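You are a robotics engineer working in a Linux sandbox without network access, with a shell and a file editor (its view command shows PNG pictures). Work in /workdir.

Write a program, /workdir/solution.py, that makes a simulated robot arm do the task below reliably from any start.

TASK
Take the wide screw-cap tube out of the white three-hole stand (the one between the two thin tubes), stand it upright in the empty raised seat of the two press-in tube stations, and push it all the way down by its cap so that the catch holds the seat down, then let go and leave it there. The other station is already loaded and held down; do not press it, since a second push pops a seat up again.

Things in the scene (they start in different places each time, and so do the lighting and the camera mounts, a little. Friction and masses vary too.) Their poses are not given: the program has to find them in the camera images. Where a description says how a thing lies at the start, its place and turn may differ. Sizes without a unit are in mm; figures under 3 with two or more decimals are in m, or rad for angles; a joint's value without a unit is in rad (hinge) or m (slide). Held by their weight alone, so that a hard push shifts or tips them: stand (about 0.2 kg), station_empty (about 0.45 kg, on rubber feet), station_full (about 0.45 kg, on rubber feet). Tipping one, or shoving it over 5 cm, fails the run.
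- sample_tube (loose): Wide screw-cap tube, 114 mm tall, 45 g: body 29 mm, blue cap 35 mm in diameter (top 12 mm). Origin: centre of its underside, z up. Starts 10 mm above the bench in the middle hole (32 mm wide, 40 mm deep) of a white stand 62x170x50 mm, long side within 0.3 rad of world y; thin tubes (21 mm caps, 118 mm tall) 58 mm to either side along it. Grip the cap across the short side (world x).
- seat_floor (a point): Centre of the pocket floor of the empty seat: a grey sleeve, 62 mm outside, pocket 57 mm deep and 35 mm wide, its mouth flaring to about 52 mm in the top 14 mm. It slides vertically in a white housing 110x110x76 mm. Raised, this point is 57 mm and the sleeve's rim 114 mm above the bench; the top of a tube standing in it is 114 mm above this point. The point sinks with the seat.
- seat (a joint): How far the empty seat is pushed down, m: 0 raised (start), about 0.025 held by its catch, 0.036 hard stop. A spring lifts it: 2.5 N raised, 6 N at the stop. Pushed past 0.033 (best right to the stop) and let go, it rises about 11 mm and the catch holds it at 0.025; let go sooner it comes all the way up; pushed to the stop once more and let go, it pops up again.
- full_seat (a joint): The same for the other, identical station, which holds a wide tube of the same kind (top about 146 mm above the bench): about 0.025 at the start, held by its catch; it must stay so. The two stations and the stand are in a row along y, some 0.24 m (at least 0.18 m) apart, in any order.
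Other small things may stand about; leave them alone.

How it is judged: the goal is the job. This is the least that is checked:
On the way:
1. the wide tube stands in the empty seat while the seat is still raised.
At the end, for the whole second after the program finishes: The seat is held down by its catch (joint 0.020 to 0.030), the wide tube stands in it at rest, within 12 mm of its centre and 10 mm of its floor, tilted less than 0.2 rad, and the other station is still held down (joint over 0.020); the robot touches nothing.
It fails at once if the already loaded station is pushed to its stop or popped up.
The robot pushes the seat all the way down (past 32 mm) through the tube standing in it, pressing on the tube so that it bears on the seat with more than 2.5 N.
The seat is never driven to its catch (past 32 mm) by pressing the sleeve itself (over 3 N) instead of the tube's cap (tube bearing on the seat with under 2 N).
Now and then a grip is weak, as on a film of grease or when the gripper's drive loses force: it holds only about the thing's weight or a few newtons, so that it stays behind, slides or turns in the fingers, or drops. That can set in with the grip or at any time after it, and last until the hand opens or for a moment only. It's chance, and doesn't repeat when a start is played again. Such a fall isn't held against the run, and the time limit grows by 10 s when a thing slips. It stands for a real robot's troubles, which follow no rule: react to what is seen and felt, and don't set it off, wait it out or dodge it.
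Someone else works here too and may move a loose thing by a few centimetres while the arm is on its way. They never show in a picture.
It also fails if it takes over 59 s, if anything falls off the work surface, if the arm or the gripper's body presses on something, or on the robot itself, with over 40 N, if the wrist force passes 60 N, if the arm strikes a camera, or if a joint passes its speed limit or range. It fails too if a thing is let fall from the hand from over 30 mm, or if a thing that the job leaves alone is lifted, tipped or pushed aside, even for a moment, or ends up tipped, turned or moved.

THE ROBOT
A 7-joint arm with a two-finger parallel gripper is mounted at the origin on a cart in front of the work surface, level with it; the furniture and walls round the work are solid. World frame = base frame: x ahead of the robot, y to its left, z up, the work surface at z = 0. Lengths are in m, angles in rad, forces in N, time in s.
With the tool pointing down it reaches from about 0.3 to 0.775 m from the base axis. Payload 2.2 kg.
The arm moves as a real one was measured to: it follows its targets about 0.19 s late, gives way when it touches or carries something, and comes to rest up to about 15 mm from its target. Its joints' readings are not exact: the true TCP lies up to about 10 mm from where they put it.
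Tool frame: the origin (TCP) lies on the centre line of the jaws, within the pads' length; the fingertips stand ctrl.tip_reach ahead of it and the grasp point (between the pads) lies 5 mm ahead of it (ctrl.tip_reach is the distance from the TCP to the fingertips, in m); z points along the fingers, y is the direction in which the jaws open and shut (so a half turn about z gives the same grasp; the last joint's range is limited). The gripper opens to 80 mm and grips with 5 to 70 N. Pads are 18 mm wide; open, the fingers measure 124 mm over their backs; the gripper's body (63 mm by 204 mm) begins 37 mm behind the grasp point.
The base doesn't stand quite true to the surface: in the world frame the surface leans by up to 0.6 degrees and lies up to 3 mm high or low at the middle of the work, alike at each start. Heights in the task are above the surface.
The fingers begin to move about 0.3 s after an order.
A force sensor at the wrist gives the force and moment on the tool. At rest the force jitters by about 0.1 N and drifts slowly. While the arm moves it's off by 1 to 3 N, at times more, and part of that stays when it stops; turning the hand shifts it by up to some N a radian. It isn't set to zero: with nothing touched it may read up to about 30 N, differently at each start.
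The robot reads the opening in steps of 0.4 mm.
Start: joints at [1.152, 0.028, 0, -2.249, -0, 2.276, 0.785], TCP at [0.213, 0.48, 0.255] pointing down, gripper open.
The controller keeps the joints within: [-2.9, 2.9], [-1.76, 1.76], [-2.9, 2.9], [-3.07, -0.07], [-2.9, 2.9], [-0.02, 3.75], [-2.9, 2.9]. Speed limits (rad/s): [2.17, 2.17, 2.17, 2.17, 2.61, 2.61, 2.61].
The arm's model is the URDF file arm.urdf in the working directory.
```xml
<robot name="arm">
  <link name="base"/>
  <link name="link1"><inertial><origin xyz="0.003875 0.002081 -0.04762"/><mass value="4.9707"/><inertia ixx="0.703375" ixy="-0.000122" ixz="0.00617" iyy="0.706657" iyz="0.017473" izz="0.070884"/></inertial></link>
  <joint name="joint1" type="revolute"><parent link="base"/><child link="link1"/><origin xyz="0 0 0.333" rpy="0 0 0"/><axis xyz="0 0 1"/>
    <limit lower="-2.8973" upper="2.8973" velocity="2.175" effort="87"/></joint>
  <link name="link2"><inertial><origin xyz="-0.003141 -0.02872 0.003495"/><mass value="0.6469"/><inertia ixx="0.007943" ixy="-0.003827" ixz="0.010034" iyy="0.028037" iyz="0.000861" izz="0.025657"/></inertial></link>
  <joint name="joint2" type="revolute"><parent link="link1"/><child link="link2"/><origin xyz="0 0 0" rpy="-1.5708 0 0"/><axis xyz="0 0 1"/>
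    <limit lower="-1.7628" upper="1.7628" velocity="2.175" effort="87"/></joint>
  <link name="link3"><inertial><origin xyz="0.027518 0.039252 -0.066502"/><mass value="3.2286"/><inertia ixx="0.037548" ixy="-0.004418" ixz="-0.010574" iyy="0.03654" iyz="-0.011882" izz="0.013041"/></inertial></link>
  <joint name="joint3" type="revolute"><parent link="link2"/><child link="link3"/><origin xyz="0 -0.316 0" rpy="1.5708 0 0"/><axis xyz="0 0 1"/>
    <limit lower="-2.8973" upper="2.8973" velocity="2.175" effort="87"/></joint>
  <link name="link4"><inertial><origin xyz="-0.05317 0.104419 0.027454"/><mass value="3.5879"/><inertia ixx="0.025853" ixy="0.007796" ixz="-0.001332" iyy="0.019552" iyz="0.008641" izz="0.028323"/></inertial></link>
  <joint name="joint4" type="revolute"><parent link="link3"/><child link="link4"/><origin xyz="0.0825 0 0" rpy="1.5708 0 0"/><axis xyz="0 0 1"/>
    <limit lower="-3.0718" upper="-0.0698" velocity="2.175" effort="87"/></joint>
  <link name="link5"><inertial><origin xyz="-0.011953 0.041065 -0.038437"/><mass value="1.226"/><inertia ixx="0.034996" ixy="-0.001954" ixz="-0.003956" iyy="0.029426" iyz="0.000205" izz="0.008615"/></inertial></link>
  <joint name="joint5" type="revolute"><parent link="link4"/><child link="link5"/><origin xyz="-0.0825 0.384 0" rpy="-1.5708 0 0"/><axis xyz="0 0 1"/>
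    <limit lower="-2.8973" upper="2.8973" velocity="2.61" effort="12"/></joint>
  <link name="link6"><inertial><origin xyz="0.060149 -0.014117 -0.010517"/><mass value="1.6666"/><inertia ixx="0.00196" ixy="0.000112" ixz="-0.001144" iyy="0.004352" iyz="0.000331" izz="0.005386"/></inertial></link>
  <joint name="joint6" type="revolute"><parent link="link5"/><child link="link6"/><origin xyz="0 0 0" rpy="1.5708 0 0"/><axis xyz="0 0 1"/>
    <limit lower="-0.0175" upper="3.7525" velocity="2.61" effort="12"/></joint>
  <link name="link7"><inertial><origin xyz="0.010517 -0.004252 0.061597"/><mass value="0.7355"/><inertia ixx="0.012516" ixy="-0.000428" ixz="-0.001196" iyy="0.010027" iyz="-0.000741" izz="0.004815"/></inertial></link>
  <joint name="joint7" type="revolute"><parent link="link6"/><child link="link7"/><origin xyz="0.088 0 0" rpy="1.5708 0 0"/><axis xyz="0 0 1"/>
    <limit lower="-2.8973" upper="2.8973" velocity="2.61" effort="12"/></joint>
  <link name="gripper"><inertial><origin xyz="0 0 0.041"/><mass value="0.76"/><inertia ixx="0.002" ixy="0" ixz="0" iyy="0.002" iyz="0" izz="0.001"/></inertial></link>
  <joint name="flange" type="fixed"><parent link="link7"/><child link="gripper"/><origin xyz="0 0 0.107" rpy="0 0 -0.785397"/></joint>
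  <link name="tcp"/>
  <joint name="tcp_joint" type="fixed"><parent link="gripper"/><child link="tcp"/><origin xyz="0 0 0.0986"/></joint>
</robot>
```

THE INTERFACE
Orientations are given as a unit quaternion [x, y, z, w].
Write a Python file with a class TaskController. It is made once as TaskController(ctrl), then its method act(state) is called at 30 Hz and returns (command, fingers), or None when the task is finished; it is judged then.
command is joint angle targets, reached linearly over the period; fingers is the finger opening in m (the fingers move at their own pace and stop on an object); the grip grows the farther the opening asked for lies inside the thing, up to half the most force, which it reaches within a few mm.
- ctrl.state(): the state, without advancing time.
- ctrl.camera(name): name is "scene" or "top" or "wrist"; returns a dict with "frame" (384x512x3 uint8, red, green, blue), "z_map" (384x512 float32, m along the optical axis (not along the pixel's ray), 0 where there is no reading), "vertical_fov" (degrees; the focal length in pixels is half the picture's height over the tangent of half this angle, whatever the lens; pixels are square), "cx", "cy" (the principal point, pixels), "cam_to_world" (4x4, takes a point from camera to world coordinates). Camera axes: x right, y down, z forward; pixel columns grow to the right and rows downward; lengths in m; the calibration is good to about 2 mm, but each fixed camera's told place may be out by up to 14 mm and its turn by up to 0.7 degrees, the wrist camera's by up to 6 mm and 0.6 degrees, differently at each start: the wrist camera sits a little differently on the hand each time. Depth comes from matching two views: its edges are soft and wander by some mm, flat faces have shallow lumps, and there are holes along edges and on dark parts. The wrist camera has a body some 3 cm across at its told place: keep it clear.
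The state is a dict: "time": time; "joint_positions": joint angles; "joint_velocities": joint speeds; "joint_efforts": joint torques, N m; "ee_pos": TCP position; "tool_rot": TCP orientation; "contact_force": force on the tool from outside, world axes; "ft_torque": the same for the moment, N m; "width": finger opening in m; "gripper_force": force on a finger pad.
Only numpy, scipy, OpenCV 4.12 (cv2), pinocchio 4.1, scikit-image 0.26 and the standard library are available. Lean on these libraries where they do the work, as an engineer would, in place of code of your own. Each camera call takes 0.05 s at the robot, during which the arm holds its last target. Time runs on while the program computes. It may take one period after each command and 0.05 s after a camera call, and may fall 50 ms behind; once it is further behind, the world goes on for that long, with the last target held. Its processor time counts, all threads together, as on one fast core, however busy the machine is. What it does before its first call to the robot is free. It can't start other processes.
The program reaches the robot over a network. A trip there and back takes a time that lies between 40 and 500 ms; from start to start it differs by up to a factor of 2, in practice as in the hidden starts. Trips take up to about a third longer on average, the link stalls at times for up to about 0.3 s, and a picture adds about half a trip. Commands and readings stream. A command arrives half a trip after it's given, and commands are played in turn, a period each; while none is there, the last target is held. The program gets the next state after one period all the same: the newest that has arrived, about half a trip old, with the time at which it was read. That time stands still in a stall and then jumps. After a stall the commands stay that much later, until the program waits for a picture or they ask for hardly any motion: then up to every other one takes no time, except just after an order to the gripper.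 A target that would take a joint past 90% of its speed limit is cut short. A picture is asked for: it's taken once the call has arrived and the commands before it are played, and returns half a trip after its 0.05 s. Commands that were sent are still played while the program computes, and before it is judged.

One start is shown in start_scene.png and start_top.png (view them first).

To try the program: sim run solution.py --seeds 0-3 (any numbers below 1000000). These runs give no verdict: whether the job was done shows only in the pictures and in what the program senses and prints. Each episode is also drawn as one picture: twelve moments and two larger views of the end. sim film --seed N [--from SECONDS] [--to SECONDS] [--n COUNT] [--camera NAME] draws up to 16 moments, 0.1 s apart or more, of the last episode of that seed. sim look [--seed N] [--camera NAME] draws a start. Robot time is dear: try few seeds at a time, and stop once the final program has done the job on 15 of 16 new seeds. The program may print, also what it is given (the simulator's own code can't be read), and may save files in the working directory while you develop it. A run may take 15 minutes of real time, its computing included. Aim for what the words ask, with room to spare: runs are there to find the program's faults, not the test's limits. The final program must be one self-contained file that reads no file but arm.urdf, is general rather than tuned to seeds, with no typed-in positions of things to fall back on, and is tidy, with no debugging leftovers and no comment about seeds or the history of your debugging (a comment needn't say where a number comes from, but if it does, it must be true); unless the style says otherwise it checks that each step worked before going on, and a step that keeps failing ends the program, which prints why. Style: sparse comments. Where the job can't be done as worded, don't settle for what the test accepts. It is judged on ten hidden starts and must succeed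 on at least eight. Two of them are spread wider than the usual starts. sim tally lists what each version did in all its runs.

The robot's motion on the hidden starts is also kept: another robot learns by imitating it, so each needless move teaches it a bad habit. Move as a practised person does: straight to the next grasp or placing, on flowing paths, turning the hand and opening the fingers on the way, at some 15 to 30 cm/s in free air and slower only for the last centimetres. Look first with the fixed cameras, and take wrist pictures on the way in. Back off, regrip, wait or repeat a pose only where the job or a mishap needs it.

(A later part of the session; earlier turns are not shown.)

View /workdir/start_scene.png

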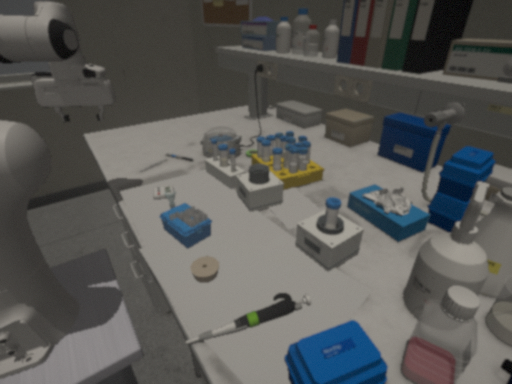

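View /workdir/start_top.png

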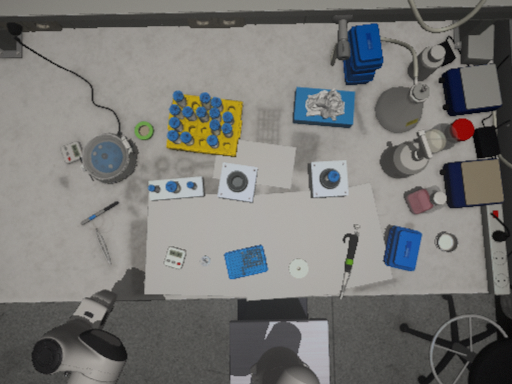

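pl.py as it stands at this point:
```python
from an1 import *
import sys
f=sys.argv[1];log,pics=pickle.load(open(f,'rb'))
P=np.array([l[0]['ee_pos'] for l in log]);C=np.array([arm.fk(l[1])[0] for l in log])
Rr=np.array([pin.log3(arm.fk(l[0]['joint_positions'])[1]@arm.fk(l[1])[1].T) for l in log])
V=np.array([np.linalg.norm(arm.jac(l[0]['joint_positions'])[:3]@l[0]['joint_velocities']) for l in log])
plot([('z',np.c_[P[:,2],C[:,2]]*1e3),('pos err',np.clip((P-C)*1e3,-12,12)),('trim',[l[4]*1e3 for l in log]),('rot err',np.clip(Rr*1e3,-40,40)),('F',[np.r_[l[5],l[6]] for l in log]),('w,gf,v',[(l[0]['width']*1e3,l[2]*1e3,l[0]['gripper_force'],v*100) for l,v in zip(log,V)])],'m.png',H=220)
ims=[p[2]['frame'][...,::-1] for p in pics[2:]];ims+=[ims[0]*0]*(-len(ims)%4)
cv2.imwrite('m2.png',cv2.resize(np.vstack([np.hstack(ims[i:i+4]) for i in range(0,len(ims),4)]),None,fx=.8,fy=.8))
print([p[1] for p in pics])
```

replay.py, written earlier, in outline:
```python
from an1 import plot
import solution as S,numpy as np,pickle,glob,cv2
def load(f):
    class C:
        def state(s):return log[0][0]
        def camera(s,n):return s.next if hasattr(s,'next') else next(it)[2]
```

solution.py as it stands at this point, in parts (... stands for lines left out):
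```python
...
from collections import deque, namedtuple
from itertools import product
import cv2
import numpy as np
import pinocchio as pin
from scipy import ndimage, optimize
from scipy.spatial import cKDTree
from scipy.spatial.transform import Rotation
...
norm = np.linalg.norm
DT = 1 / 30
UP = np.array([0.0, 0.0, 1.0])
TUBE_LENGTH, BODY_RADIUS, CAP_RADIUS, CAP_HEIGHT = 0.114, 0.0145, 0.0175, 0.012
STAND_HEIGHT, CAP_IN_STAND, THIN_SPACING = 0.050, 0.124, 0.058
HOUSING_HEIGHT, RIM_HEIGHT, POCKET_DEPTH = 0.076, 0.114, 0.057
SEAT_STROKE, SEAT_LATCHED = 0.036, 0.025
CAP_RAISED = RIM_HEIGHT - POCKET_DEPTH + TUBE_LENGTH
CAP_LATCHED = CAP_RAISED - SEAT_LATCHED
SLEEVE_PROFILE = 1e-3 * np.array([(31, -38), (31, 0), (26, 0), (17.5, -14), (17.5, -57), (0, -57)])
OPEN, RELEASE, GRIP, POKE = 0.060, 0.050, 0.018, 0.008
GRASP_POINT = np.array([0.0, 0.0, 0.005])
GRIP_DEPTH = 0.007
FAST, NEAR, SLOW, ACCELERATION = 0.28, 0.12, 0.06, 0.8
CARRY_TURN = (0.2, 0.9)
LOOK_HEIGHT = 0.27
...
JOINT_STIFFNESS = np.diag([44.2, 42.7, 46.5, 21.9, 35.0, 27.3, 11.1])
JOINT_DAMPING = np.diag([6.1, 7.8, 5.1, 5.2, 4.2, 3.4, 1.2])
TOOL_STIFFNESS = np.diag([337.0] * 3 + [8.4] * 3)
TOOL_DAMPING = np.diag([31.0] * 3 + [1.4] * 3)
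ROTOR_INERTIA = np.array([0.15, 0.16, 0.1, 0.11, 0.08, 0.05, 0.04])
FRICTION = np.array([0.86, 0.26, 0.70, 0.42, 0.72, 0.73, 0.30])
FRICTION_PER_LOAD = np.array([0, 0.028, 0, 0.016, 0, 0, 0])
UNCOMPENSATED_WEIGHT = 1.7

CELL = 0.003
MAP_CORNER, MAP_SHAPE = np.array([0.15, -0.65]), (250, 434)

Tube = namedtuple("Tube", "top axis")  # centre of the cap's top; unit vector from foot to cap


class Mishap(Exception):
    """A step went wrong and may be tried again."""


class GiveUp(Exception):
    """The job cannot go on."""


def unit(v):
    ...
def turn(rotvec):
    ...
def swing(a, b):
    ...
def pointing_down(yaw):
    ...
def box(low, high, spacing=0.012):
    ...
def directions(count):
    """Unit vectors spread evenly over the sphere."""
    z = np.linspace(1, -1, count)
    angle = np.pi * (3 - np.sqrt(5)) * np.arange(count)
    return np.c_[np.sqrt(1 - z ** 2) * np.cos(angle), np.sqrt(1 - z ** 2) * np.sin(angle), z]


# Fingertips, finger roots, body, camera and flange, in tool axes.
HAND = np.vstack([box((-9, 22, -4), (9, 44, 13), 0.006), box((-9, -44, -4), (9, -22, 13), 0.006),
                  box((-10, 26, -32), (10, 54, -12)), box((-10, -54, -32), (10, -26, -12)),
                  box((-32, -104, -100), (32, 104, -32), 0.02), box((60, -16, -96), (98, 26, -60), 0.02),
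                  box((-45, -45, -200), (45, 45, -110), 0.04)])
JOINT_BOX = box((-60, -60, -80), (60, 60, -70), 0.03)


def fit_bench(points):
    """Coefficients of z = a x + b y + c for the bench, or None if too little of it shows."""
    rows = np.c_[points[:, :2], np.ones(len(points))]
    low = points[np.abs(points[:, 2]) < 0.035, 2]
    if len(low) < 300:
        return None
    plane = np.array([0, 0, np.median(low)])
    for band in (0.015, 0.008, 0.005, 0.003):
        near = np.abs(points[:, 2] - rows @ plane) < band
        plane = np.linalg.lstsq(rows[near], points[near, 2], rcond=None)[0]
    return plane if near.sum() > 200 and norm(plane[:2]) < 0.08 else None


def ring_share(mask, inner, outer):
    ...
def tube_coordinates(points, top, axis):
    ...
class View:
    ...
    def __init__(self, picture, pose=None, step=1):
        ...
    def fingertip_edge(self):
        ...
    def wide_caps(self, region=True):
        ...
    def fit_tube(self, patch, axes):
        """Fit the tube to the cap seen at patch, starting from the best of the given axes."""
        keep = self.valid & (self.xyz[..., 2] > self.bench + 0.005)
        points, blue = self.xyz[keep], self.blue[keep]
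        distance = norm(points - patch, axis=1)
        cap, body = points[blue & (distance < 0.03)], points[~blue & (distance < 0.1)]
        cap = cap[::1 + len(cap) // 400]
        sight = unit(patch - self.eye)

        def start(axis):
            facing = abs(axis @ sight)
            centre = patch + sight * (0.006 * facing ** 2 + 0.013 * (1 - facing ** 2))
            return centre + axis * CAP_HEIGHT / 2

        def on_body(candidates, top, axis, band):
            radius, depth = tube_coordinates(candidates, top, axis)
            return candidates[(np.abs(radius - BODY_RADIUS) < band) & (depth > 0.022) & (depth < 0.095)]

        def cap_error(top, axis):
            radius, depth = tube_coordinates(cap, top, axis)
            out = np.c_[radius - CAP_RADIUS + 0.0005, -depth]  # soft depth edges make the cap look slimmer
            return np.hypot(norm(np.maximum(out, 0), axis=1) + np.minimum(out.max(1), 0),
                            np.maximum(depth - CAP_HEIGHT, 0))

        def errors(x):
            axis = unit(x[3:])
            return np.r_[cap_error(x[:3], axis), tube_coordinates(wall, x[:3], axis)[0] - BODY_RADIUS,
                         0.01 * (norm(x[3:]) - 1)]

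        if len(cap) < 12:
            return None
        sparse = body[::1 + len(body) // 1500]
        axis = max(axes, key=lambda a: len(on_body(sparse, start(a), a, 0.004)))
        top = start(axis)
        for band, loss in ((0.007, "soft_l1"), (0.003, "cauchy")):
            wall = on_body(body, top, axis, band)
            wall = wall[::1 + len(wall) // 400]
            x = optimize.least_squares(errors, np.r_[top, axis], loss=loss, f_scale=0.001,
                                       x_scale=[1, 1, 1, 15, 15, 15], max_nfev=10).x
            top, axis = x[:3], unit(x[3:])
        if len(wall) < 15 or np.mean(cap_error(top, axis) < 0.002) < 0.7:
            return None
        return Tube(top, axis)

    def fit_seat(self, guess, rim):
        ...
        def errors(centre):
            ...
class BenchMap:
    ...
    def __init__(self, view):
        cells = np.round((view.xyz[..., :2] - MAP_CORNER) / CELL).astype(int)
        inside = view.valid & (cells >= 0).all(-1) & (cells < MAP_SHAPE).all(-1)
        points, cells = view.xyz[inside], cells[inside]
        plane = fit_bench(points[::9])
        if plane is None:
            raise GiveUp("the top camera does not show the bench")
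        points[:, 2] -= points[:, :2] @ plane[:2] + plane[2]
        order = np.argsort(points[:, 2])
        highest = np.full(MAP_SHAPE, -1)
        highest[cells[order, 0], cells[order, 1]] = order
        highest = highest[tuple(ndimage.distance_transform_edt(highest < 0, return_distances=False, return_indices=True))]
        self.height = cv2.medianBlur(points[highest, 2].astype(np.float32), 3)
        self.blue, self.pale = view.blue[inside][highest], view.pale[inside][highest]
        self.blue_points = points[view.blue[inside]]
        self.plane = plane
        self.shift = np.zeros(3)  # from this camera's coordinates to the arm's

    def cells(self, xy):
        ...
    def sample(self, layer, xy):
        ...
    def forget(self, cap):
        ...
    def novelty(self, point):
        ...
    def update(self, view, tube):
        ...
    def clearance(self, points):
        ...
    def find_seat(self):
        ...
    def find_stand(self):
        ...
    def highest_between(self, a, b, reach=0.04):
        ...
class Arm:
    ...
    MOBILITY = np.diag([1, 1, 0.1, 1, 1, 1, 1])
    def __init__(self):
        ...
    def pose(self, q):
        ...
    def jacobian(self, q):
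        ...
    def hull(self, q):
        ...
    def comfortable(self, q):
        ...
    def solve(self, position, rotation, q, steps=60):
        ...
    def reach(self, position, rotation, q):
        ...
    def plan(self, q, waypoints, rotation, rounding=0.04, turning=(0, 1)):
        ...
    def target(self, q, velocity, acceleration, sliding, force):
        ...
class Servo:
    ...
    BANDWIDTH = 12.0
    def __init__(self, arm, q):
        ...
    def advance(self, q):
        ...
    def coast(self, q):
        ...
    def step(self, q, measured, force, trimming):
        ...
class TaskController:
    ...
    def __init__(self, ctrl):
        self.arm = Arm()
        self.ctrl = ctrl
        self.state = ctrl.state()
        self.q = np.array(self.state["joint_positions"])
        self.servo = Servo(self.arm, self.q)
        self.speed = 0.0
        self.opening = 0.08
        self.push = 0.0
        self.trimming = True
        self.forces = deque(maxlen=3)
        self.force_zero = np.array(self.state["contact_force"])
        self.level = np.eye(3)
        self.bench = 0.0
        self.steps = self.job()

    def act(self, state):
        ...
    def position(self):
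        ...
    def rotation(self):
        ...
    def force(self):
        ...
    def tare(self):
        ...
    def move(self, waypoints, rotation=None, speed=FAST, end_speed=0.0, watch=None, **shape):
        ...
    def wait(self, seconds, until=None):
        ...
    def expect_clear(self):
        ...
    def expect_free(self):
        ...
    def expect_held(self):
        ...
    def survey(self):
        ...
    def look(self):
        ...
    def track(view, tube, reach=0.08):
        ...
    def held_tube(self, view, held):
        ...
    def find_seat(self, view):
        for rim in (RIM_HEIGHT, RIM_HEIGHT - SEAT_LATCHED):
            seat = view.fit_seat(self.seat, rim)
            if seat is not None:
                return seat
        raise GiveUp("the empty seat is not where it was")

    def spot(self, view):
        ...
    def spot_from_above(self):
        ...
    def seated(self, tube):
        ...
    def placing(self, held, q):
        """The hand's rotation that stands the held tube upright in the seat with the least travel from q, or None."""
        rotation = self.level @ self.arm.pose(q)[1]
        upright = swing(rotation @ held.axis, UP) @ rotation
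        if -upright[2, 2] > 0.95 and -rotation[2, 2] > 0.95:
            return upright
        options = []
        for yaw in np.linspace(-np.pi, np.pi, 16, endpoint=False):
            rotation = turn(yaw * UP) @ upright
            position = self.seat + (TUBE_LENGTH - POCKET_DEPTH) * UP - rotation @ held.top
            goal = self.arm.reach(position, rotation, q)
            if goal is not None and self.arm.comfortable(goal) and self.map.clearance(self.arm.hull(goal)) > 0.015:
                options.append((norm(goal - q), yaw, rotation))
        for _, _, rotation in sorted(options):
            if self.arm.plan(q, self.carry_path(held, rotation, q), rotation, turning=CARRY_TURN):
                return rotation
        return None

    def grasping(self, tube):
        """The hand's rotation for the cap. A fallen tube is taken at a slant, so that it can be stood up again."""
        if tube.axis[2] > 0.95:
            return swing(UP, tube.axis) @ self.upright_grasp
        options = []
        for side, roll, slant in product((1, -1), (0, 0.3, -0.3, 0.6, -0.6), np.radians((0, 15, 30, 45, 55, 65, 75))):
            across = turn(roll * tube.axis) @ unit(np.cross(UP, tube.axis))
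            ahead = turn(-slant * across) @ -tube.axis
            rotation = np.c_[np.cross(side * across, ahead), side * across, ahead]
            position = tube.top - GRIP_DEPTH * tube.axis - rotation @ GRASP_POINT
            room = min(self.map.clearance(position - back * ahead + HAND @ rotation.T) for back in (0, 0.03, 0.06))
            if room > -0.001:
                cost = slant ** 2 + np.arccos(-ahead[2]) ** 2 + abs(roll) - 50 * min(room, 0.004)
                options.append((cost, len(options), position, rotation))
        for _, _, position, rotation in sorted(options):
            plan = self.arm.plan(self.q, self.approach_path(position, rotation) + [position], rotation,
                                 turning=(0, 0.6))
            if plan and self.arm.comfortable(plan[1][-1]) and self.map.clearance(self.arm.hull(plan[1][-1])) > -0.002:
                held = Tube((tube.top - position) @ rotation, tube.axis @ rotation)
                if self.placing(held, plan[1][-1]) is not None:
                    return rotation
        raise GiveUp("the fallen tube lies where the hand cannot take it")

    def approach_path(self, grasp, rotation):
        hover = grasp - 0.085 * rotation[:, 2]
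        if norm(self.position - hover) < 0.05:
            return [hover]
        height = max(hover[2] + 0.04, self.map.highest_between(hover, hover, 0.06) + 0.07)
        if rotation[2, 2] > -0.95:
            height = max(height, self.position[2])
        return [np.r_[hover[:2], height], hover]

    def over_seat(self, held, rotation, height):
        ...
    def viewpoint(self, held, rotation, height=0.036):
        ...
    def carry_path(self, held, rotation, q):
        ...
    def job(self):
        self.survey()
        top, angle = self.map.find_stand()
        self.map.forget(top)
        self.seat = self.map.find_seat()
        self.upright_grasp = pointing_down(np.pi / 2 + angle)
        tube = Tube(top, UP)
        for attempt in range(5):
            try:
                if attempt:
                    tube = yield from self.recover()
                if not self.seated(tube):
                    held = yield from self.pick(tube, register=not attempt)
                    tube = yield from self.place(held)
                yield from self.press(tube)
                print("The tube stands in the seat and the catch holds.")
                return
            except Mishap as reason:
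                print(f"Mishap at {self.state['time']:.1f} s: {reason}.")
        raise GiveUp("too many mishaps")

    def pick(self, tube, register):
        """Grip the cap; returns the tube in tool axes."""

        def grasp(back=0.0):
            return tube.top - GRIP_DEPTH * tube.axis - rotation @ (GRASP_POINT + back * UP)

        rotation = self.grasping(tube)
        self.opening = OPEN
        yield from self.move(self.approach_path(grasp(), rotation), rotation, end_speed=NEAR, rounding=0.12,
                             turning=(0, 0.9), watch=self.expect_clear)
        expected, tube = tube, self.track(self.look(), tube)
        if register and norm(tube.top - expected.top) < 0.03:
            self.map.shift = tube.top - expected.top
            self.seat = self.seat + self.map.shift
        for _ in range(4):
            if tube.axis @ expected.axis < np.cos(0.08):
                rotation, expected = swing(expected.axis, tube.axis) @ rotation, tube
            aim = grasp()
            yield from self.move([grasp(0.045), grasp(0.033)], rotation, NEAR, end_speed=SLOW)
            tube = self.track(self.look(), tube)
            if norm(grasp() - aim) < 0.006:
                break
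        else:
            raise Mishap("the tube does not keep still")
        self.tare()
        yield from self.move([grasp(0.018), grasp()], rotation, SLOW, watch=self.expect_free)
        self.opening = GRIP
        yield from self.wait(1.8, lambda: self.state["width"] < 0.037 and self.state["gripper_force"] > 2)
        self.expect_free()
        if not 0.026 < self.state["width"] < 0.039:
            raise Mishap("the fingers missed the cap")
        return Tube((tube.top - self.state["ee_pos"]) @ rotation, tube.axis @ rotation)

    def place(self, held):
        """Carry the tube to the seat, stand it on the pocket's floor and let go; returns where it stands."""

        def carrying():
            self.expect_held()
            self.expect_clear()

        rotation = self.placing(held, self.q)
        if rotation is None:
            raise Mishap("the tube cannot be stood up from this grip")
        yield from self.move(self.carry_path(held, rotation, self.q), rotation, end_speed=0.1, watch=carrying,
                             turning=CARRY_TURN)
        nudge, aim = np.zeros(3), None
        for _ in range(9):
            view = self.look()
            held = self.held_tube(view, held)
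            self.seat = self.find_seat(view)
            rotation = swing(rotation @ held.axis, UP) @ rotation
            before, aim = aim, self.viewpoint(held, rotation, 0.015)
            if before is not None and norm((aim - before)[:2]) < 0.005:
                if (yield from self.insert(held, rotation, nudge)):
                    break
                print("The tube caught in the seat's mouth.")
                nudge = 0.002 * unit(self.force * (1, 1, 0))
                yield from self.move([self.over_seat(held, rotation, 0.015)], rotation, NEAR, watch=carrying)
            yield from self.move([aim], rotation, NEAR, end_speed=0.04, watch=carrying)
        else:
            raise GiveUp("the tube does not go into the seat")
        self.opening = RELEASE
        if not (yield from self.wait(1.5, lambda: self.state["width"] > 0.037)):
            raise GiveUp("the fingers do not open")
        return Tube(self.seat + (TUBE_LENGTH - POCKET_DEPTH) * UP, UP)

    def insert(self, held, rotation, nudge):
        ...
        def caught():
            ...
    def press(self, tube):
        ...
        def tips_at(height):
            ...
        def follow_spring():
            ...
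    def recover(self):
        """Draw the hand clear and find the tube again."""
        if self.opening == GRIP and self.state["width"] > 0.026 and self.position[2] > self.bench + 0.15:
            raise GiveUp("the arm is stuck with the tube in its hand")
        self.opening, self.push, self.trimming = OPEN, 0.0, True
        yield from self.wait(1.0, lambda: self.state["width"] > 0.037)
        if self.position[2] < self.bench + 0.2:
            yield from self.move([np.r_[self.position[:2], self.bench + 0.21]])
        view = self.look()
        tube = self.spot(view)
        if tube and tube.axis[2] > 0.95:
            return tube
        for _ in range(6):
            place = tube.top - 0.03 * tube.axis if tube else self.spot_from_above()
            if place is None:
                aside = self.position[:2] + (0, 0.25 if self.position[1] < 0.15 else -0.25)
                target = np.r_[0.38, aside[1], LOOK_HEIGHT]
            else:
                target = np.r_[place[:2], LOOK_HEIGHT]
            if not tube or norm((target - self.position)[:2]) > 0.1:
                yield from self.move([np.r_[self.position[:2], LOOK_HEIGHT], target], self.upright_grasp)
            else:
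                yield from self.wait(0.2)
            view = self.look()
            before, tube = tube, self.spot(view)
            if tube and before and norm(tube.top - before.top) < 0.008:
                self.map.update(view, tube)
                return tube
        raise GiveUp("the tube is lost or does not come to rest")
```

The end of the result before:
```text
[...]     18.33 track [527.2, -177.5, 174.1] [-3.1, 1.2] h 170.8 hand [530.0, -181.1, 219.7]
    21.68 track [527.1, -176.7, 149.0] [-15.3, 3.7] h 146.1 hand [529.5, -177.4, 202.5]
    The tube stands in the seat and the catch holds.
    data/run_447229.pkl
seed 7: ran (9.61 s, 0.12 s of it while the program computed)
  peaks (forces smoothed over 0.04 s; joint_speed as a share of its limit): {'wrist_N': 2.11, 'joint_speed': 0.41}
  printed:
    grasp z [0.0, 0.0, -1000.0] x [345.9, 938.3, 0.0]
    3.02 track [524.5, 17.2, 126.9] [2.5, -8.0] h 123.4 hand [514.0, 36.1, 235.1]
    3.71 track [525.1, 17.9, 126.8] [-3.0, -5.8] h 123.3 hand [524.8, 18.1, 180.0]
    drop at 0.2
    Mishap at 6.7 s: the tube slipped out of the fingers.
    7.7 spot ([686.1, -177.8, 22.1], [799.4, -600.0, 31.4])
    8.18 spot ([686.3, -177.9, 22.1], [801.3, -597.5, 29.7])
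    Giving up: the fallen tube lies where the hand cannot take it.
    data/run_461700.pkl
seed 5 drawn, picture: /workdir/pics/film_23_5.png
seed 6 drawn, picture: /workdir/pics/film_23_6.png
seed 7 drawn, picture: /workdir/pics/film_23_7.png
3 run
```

```bash
cd /workdir; python3 pl.py data/run_461700.pkl; cp m2.png a2.png; python3 pl.py data/run_443020.pkl; python3 -c "
import cv2,numpy as np
cv2.imwrite('m2.png',np.vstack([cv2.imread('m2.png'),cv2.imread('a2.png')]))"
```

View /workdir/m2.png

View /workdir/pics/film_23_6.png

View /workdir/pics/film_23_5.png

```text
[0, 0, 69, 82, 194, 200]
[0, 0, 74, 87, 174, 194, 216, 245, 259, 363]
```

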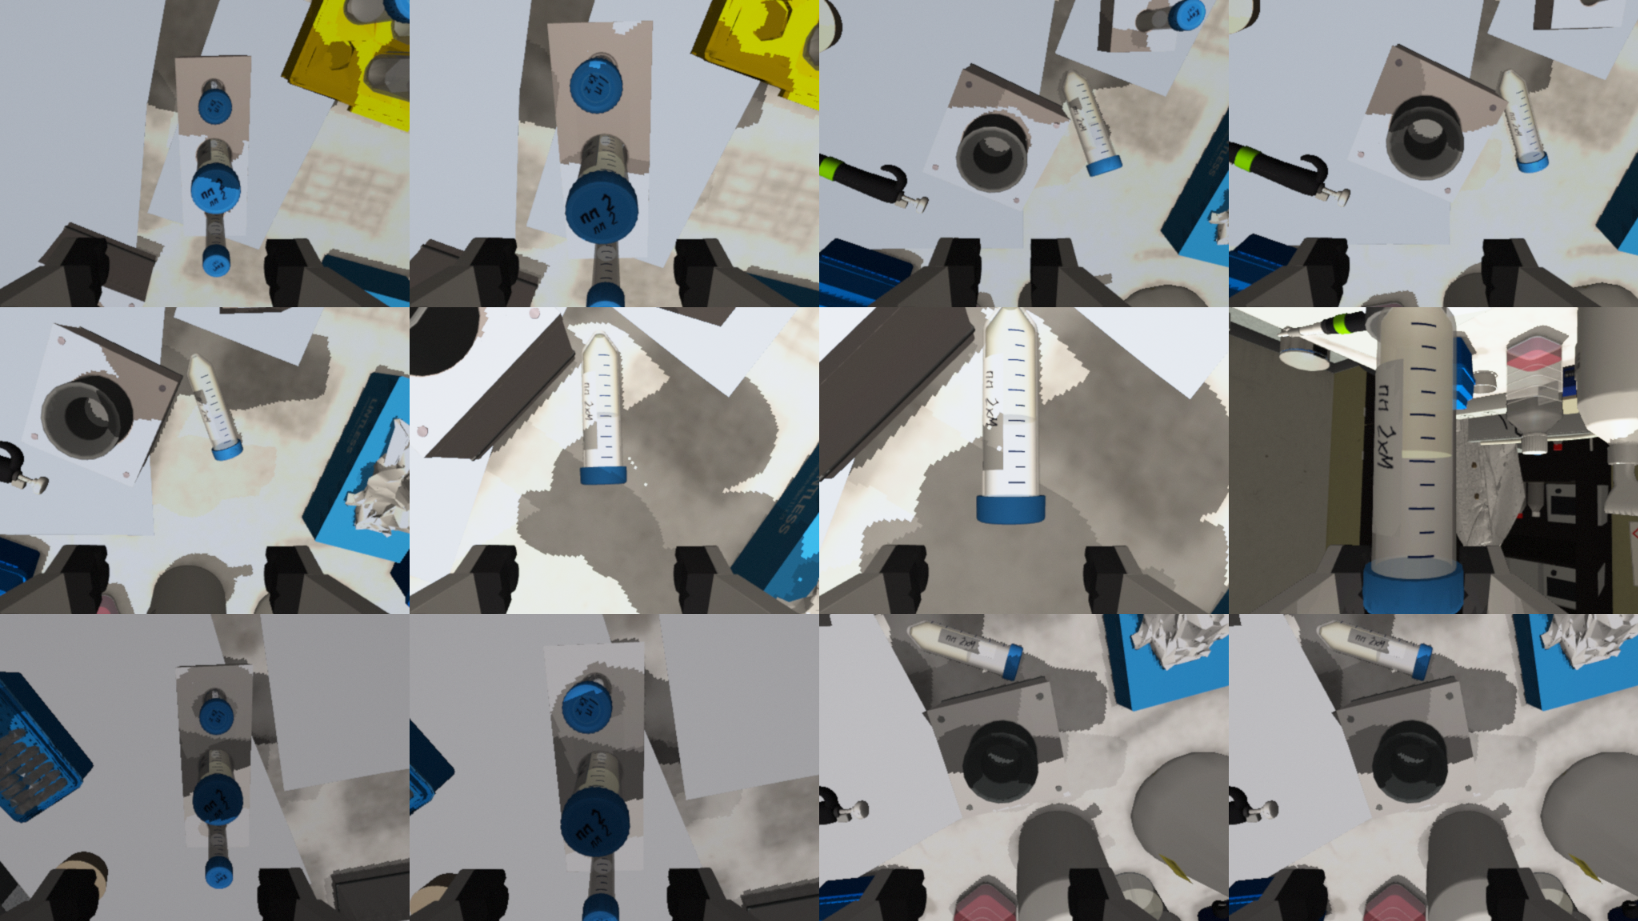

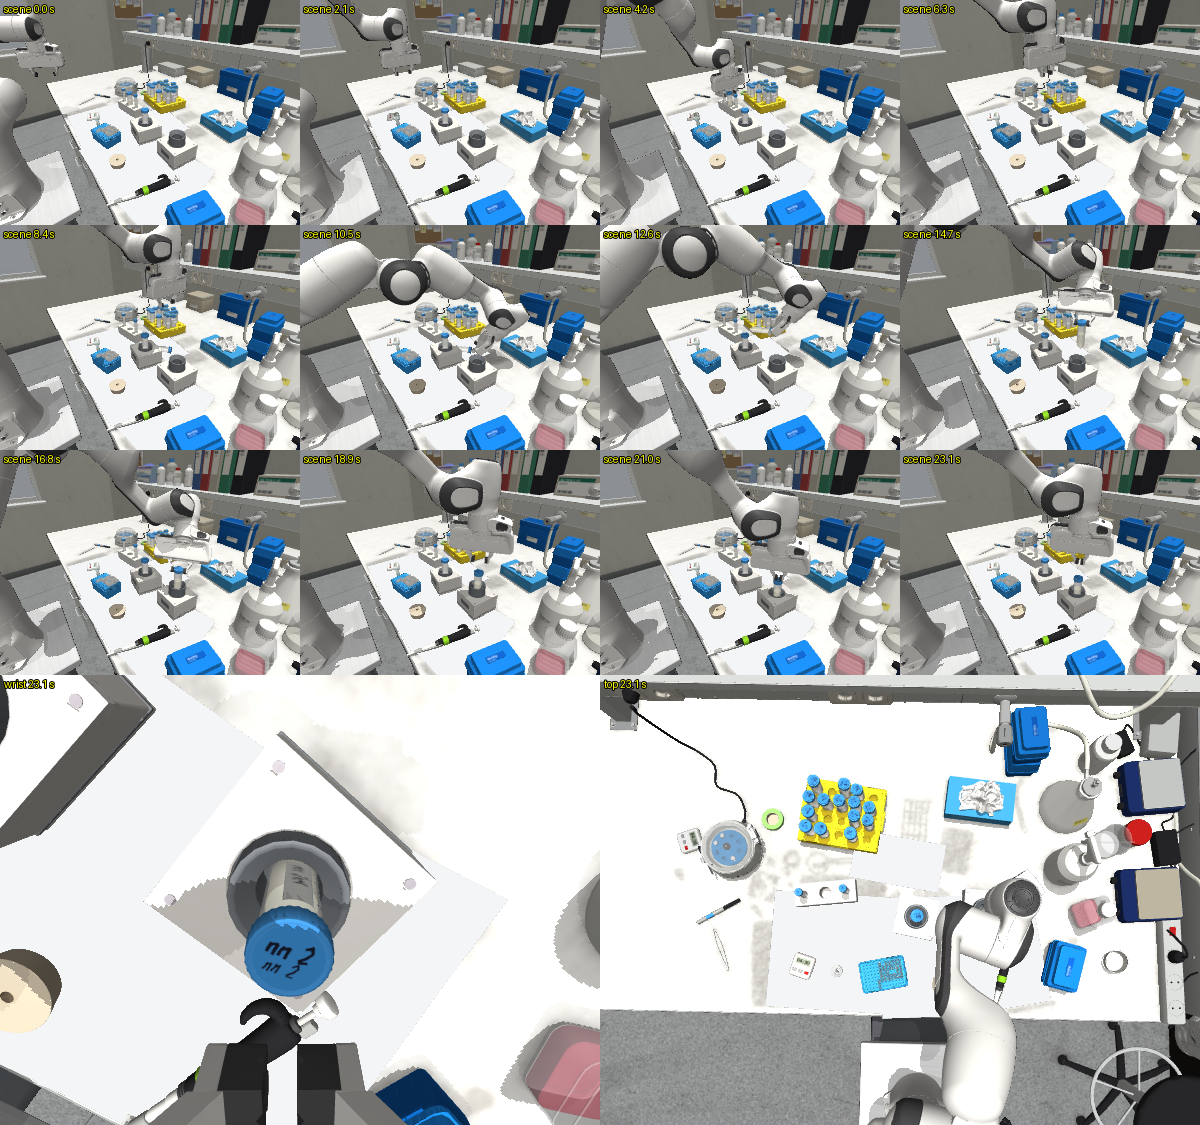

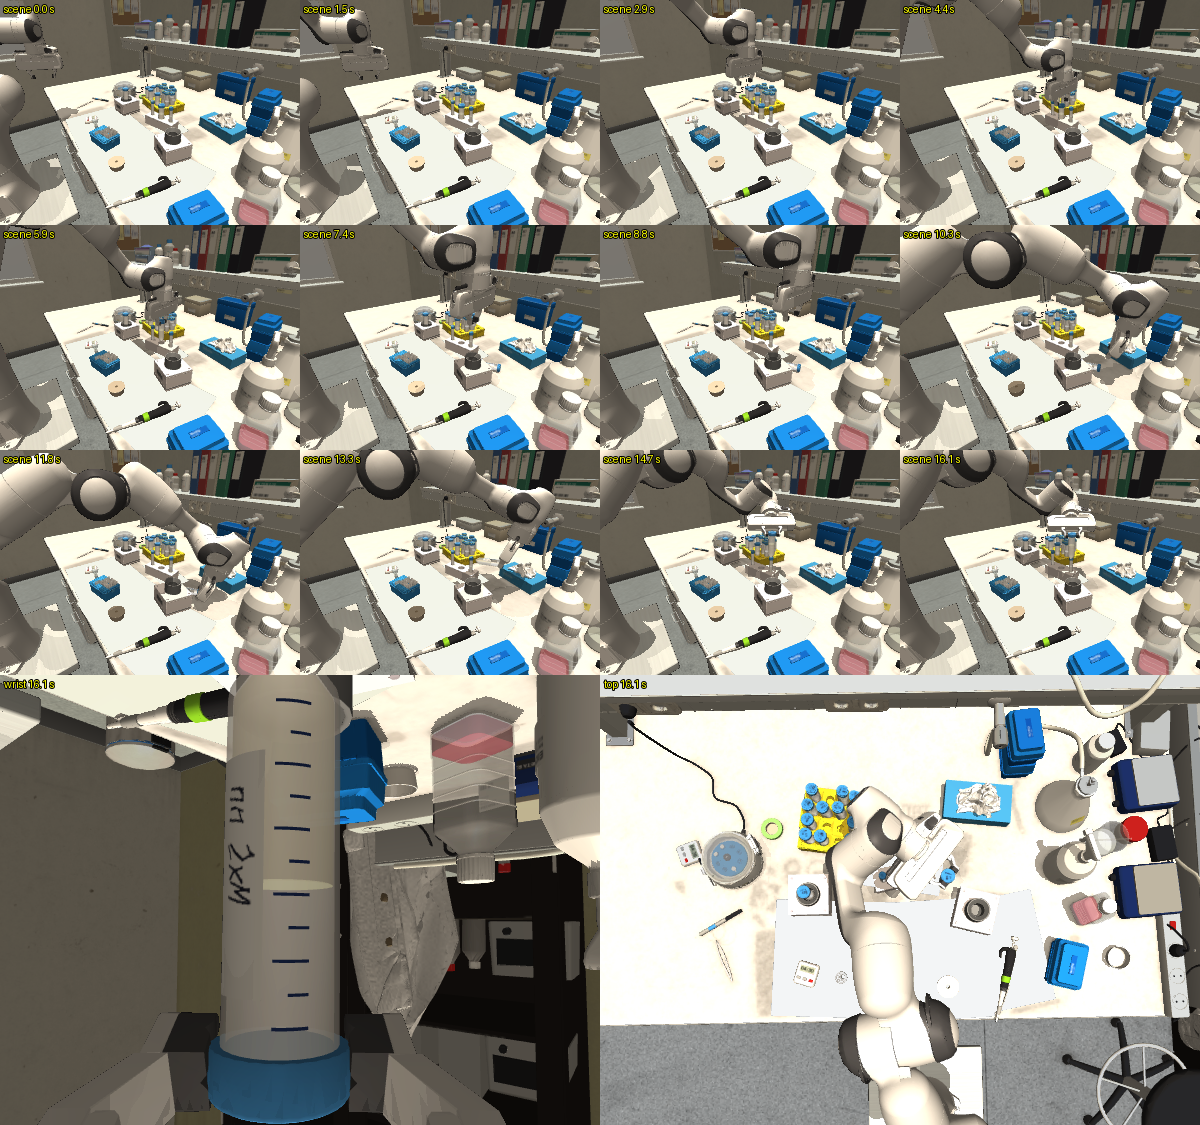

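```bash
cd /workdir; cat > feas.py <<'E'
from replay import *
import collections,time
rng=np.random.default_rng(0);cnt=collections.Counter();ts=[]
for f in sorted(glob.glob('data/run*'))[:6]:
    T,look,pics,log=load(f);top,ang=T.map.find_stand();T.seat=T.map.find_seat();T.upright_grasp=S.pointing_down(np.pi/2+ang)
    H=T.map.height;T.map.height=np.where(H<.008,0,H)
    n=0
    while n<20:
        c=top+(T.seat-top)*rng.uniform(.1,1.1)+rng.normal(0,.06,3);h=rng.uniform(0,6.28);ax=S.unit(np.array([np.cos(h),np.sin(h),.03]));c[2]=.016
        t=S.Tube(c+ax*.057,ax)
        P=c+np.array([a*ax+b*np.cross(ax,S.UP) for a in np.linspace(-.057,.057,12) for b in(-.016,0,.016)])
        if T.map.sample(T.map.height,P[:,:2]).max()>.01: continue
        n+=1;T.q=T.arm.reach(np.r_[c[:2],.27],T.upright_grasp,np.array([0,.3,0,-2.2,0,2.5,-.8]))
        calls=[0,0];op=T.arm.plan;opl=T.placing
        def pl(*a,**k): calls[0]+=1;return op(*a,**k)
        def pc(*a,**k): calls[1]+=1;return opl(*a,**k)
        T.arm.plan=pl;T.placing=pc;t0=time.process_time()
        try: r=T.grasping(t);cnt['ok %d'%round(np.degrees(np.arccos(-r[:,2]@ax)))]+=1
        except S.GiveUp: cnt['no room' if not calls[0] else 'no grasp ik' if not calls[1] else 'no place']+=1
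        ts.append(time.process_time()-t0);T.arm.plan=op;T.placing=opl
print(sorted(cnt.items()),np.mean(ts),np.max(ts))
E
OMP_NUM_THREADS=1 python3 feas.py
```

```text
[('no grasp ik', 6), ('no room', 83), ('ok 45', 3), ('ok 55', 11), ('ok 65', 10), ('ok 75', 7)] 0.05375987668333333 0.431378531
```

```bash
cd /workdir; cat > feas2.py <<'E'
from replay import *
import collections,time
from itertools import product
rng=np.random.default_rng(0);cnt=collections.Counter()
for f in sorted(glob.glob('data/run*'))[:6]:
    T,look,pics,log=load(f);top,ang=T.map.find_stand();T.seat=T.map.find_seat()
    H=T.map.height;T.map.height=np.where(H<.008,0,H)
    n=0
    while n<20:
        c=top+(T.seat-top)*rng.uniform(.1,1.1)+rng.normal(0,.06,3);h=rng.uniform(0,6.28);ax=S.unit(np.array([np.cos(h),np.sin(h),.03]));c[2]=.016
        t=S.Tube(c+ax*.057,ax)
        P=c+np.array([a*ax+b*np.cross(ax,S.UP) for a in np.linspace(-.057,.057,12) for b in(-.016,0,.016)])
        if T.map.sample(T.map.height,P[:,:2]).max()>.01: continue
        n+=1
        def ok(ss,pitches,yaws,rolls=(0,.2,-.2,.4,-.4),up=0):
            for s,p,y,r,side in product(ss,pitches,yaws,rolls,(1,-1)):
                a=S.turn(y*S.UP)@ax;across=S.turn(r*a)@S.unit(np.cross(S.UP,a));ahead=S.turn(-np.radians(p)*across)@-a
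                R=np.c_[np.cross(side*across,ahead),side*across,ahead];pos=t.top-s*ax-R@S.GRASP_POINT+up*S.UP
                if T.map.clearance(pos+S.HAND@R.T)>-.001: return 1
            return 0
        cnt['A7']+=ok([.007],(45,55,65,75),[0]);cnt['A7+90']+=ok([.007],(45,55,65,75,90),[0],up=.003);cnt['A35']+=ok([.007,.022,.035],(45,55,65,75,90),[0],up=.003)
        ss=(.007,.03,.05,.07,.09);ps=(50,70,90,110,130)
        cnt['B']+=ok(ss,ps,[0],up=.003);cnt['B30']+=ok(ss,ps,[0,.5,-.5],up=.003);cnt['B45']+=ok(ss[1:],ps,[0,.4,-.4,.75,-.75],up=.003)
print(cnt)
E
OMP_NUM_THREADS=1 python3 feas2.py
```

```text
Counter({'B45': 117, 'B30': 116, 'B': 96, 'A35': 71, 'A7+90': 63, 'A7': 48})
```

```bash
cd /workdir; python3 - <<'E'
s=open('solution.py').read()
def rep(a,b):
    global s
    assert s.count(a)==1,a
    s=s.replace(a,b)
def between(a,b,new):
    global s
    i=s.index(a);j=s.index(b,i);s=s[:i]+new+s[j:]
rep('''

class Mishap(''','''Grip = namedtuple("Grip", "rotation depth")  # the hand's rotation; how far below the top the pads lie


class Mishap(''')
rep('''def fit_bench(points):''','''def slanted(axis, slant, roll, side):
    """The hand's rotation for a fallen tube: slanted from its axis towards upright, and rolled about it."""
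    across = turn(roll * axis) @ unit(np.cross(UP, axis))
    ahead = turn(-np.radians(slant) * across) @ -axis
    return np.c_[np.cross(side * across, ahead), side * across, ahead]


def hand_at(tube, grip, back=0.0):
    return tube.top - grip.depth * tube.axis - grip.rotation @ (GRASP_POINT + back * UP)


def fit_bench(points):''')
rep('''        self.height = cv2.medianBlur(points[highest, 2].astype(np.float32), 3)
''','''        self.height = cv2.medianBlur(points[highest, 2].astype(np.float32), 3)
        self.height[self.height < 0.007] = 0
''')
between('    def grasping(self','    def approach_path','''    def room(self, tube, grip):
        return min(self.map.clearance(hand_at(tube, grip, back) + HAND @ grip.rotation.T) for back in (0, 0.04))

    def arrival(self, tube, grip):
        """The joint angles at a grip, or None if the arm cannot get there freely."""
        position = hand_at(tube, grip)
        plan = self.arm.plan(self.q, self.approach_path(position, grip.rotation) + [position], grip.rotation,
                             turning=(0, 0.6))
        if plan and self.arm.comfortable(plan[1][-1]) and self.map.clearance(self.arm.hull(plan[1][-1])) > -0.002:
            return plan[1][-1]
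        return None

    def cap_grip(self, tube):
        """A grip on the cap from which the tube can be stood in the seat, or None."""
        if tube.axis[2] > 0.95:
            return Grip(swing(UP, tube.axis) @ self.upright_grasp, GRIP_DEPTH)
        options = []
        for slant, roll, side in product((0, 15, 30, 43, 50), (0, 0.2, -0.2, 0.4, -0.4), (1, -1)):
            grip = Grip(slanted(tube.axis, slant, roll, side), GRIP_DEPTH)
            room = self.room(tube, grip)
            if room > 0:
                cost = np.radians(slant) ** 2 + np.arccos(-grip.rotation[2, 2]) ** 2 + abs(roll) - 50 * min(room, 0.004)
                options.append((cost, grip))
        for _, grip in sorted(options, key=itemgetter(0)):
            q = self.arrival(tube, grip)
            held = Tube((tube.top - hand_at(tube, grip)) @ grip.rotation, tube.axis @ grip.rotation)
            if q is not None and self.placing(held, q) is not None:
                return grip
        return None

    def body_grip(self, tube):
        """Any grip that fits round a fallen tube; jaws that come askew turn it into line as they close."""
        options = []
        for skew, slant, roll, side in product((0, 0.3, -0.3, 0.55, -0.55), (90, 70, 110, 50, 130),
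                                               (0, 0.2, -0.2, 0.4, -0.4), (1, -1)):
            rotation = slanted(turn(skew * UP) @ tube.axis, slant, roll, side)
            for depth in (0.05, 0.03, 0.07, 0.09):
                cost = 3 * abs(skew) + abs(roll) + np.arccos(-rotation[2, 2]) + 10 * abs(depth - 0.05)
                options.append((cost, Grip(rotation, depth)))
        for _, grip in sorted(options, key=itemgetter(0)):
            cap = (tube.top - hand_at(tube, grip, 0.04)) @ grip.rotation
            x, y, z = (cap - self.mount[:3, 3]) @ self.mount[:3, :3]
            in_view = abs(x) < 0.5 * z and -0.42 * z < y < 0.3 * z
            if in_view and self.room(tube, grip) > 0.002 and self.arrival(tube, grip) is not None:
                return grip
        raise GiveUp("the fallen tube lies where the hand cannot take it")

    def open_place(self, tube, grip):
        """Where to lay the held tube so that its cap can be taken at a slant, and the grip as it will be there."""
        options = [(norm(np.subtract((x, y), tube.top[:2])) + 0.1 * np.arccos(np.clip(axis @ tube.axis, -1, 1)),
                    Tube(np.array([x, y, self.bench + CAP_RADIUS + 0.001]), axis))
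                   for axis in turn(np.linspace(-np.pi, np.pi, 12, endpoint=False)[:, None] * UP) @ (1, 0, 0.03)
                   for x in np.arange(0.38, 0.67, 0.035) for y in np.arange(-0.3, 0.4, 0.035)]
        flat = unit(tube.axis * (1, 1, 0))
        for _, laid in sorted(options, key=itemgetter(0)):
            bed = laid.top + BED @ slanted(laid.axis, 0, 0, 1).T
            if self.map.sample(self.map.height, bed[:, :2]).max() > 0.006:
                continue
            yaw = np.arctan2(np.cross(flat, laid.axis)[2], flat @ laid.axis)
            turned = Grip(turn(yaw * UP) @ swing(tube.axis, flat) @ grip.rotation, grip.depth)
            slant = slanted(laid.axis, 43, 0, -1)
            if (all(self.room(laid, Grip(slant, GRIP_DEPTH)._replace(depth=d)) > 0 for d in (-0.01, GRIP_DEPTH))
                    and self.room(laid, turned) > 0 and self.arrival(laid, turned) is not None
                    and self.cap_grip(laid)):
                return laid, turned
        raise GiveUp("there is no open place to lay the tube")

''')
s=s.replace('Grip(slant, GRIP_DEPTH)._replace(depth=d)','Grip(slant, d)')
rep('JOINT_BOX = box((-60, -60, -80), (60, 60, -70), 0.03)\n','JOINT_BOX = box((-60, -60, -80), (60, 60, -70), 0.03)\nBED = box((0, -45, -30), (0, 45, 135), 0.009)  # bench area that a lying tube needs, from its top along z\n')
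rep('from itertools import product\n','from itertools import product\nfrom operator import itemgetter\n')
rep('options.append((norm(goal - q), yaw, rotation))','options.append((norm(goal - q), rotation))')
rep('for _, _, rotation in sorted(options):','for _, rotation in sorted(options, key=itemgetter(0)):')
rep('''        raise GiveUp("the empty seat is not where it was")''','''        return None''')
rep('''                    held = yield from self.pick(tube, register=not attempt)
''','''                    grip = self.cap_grip(tube)
                    if grip is None:
                        yield from self.lay_in_open(tube)
                        continue
                    held = yield from self.pick(tube, grip, register=not attempt)
''')
rep('for attempt in range(5):','for attempt in range(6):')
between('    def pick(self','    def place(self','''    def pick(self, tube, grip, register=False):
        """Close in on the tube by the wrist camera and grip it; returns the tube in tool axes."""
        self.opening = OPEN
        yield from self.move(self.approach_path(hand_at(tube, grip), grip.rotation), grip.rotation, end_speed=NEAR,
                             rounding=0.12, turning=(0, 0.9), watch=self.expect_clear)
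        expected, tube = tube, self.track(self.look(), tube)
        if register and norm(tube.top - expected.top) < 0.03:
            self.map.shift = tube.top - expected.top
            self.seat = self.seat + self.map.shift
        for _ in range(4):
            if tube.axis @ expected.axis < np.cos(0.08):
                grip, expected = Grip(swing(expected.axis, tube.axis) @ grip.rotation, grip.depth), tube
            aim = hand_at(tube, grip)
            yield from self.move([hand_at(tube, grip, 0.048), hand_at(tube, grip, 0.035)], grip.rotation, NEAR,
                                 end_speed=SLOW, watch=self.expect_clear)
            tube = self.track(self.look(), tube)
            if norm(hand_at(tube, grip) - aim) < 0.006:
                break
        else:
            raise Mishap("the tube does not keep still")
        self.tare()
        yield from self.move([hand_at(tube, grip, 0.018), hand_at(tube, grip)], grip.rotation, SLOW,
                             watch=self.expect_free)
        self.opening, self.grip_height = GRIP, self.position[2]
        yield from self.wait(1.8, lambda: self.state["width"] < 0.037 and self.state["gripper_force"] > 2)
        if not 0.026 < self.state["width"] < 0.039:
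            raise Mishap("the fingers missed the tube")
        return Tube((tube.top - self.state["ee_pos"]) @ grip.rotation, tube.axis @ grip.rotation)

    def lay_in_open(self, tube):
        """Shift a fallen tube whose cap is hemmed in."""
        grip = self.body_grip(tube)
        in_line = unit(tube.axis - grip.rotation[:, 1] * (tube.axis @ grip.rotation[:, 1]))
        laid, turned = self.open_place(Tube(tube.top, in_line), grip)
        yield from self.pick(tube, grip)
        end = hand_at(laid, turned)
        height = self.map.highest_between(self.position, end, 0.1) + 0.07
        path = [np.r_[self.position[:2], height], np.r_[end[:2], height], end + 0.02 * UP]
        yield from self.move(path, turned.rotation, end_speed=SLOW, watch=self.expect_carrying, turning=(0.25, 0.7))
        self.tare()
        yield from self.move([end], turned.rotation, 0.04, watch=lambda: self.force[2] > 5)
        yield from self.let_go()

    def let_go(self):
        self.opening = RELEASE
        if not (yield from self.wait(1.5, lambda: self.state["width"] > 0.037)):
            raise GiveUp("the fingers do not open")

''')
rep('''
        def carrying():
            self.expect_held()
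            self.expect_clear()

''','')
s=s.replace('watch=carrying','watch=self.expect_carrying')
rep('''    # Sight
''','''    def expect_carrying(self):
        self.expect_held()
        self.expect_clear()

    # Sight
''')
rep('''        self.opening = RELEASE
        if not (yield from self.wait(1.5, lambda: self.state["width"] > 0.037)):
            raise GiveUp("the fingers do not open")
        return Tube''','''        yield from self.let_go()
        return Tube''')
rep('''            self.seat = self.find_seat(view)
''','''            seat = self.find_seat(view)
            if seat is None:
                aside = self.viewpoint(held, rotation, 0.055) + 0.05 * rotation[:, 1]
                yield from self.move([aside], rotation, NEAR, watch=self.expect_carrying)
                continue
            self.seat = seat
''')
rep('"the tube does not go into the seat"','"the seat is not to be seen, or the tube does not go into it"')
rep('self.position[2] > self.bench + 0.15:','self.position[2] > self.grip_height + 0.02:')
rep('        self.push = 0.0\n','        self.push = 0.0\n        self.grip_height = 0.0\n')
open('solution.py','w').write(s)
E
cat > feas.py <<'E'
from replay import *
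import collections,time
rng=np.random.default_rng(0);cnt=collections.Counter();ts=[]
for f in sorted(glob.glob('data/run*'))[:6]:
    T,look,pics,log=load(f);top,ang=T.map.find_stand();T.seat=T.map.find_seat();T.upright_grasp=S.pointing_down(np.pi/2+ang)
    n=0
    while n<15:
        c=top+(T.seat-top)*rng.uniform(.1,1.1)+rng.normal(0,.06,3);h=rng.uniform(0,6.28);ax=S.unit(np.array([np.cos(h),np.sin(h),.03]));c[2]=.016
        t=S.Tube(c+ax*.057,ax)
        P=c+np.array([a*ax+b*np.cross(ax,S.UP) for a in np.linspace(-.057,.057,12) for b in(-.016,0,.016)])
        if T.map.sample(T.map.height,P[:,:2]).max()>.01: continue
        n+=1;T.q=T.arm.reach(np.r_[c[:2],.27],T.upright_grasp,np.array([0,.3,0,-2.2,0,2.5,-.8]));t0=time.process_time()
        try:
            if T.cap_grip(t): cnt['direct']+=1
            else:
                g=T.body_grip(t);l,g2=T.open_place(t,g);cnt['relocate']+=1;print(g.depth,l.top*1e3,l.axis,round(time.process_time()-t0,1),end=';')
        except S.GiveUp as e: cnt[str(e)]+=1
        ts.append(time.process_time()-t0)
print('\n',sorted(cnt.items()),np.mean(ts),np.max(ts))
E
OMP_NUM_THREADS=1 python3 feas.py
```

```text
Traceback (most recent call last):
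  File "/workdir/feas.py", line 16, in <module>
    g=T.body_grip(t);l,g2=T.open_place(t,g);cnt['relocate']+=1;print(g.depth,l.top*1e3,l.axis,round(time.process_time()-t0,1),end=';')
  File "/workdir/solution.py", line 718, in body_grip
    if in_view and self.room(tube, grip) > 0.002 and self.arrival(tube, grip) is not None:
                                                     ~~~~~~~~~~~~^^^^^^^^^^^^
  File "/workdir/solution.py", line 681, in arrival
    plan = self.arm.plan(self.q, self.approach_path(position, grip.rotation) + [position], grip.rotation,
                                 ~~~~~~~~~~~~~~~~~~^^^^^^^^^^^^^^^^^^^^^^^^^
  File "/workdir/solution.py", line 744, in approach_path
    if norm(self.position - hover) < 0.05:
            ^^^^^^^^^^^^^
  File "/workdir/solution.py", line 512, in position
    return self.arm.pose(self.q)[0]
           ~~~~~~~~~~~~~^^^^^^^^
  File "/workdir/solution.py", line 363, in pose
    pin.framesForwardKinematics(self.model, self.data, q)
    ~~~~~~~~~~~~~~~~~~~~~~~~~~~^^^^^^^^^^^^^^^^^^^^^^^^^^
Boost.Python.ArgumentError: Python argument types in
    None.framesForwardKinematics(Model, Data, NoneType)
did not match C++ signature:
    framesForwardKinematics(pinocchio::ModelTpl<double, 0, pinocchio::JointCollectionDefaultTpl> model, pinocchio::DataTpl<double, 0, pinocchio::JointCollectionDefaultTpl> {lvalue} data, Eigen::MatrixBase<Eigen::Matrix<double, -1, 1, 0, -1, 1> > q)
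```

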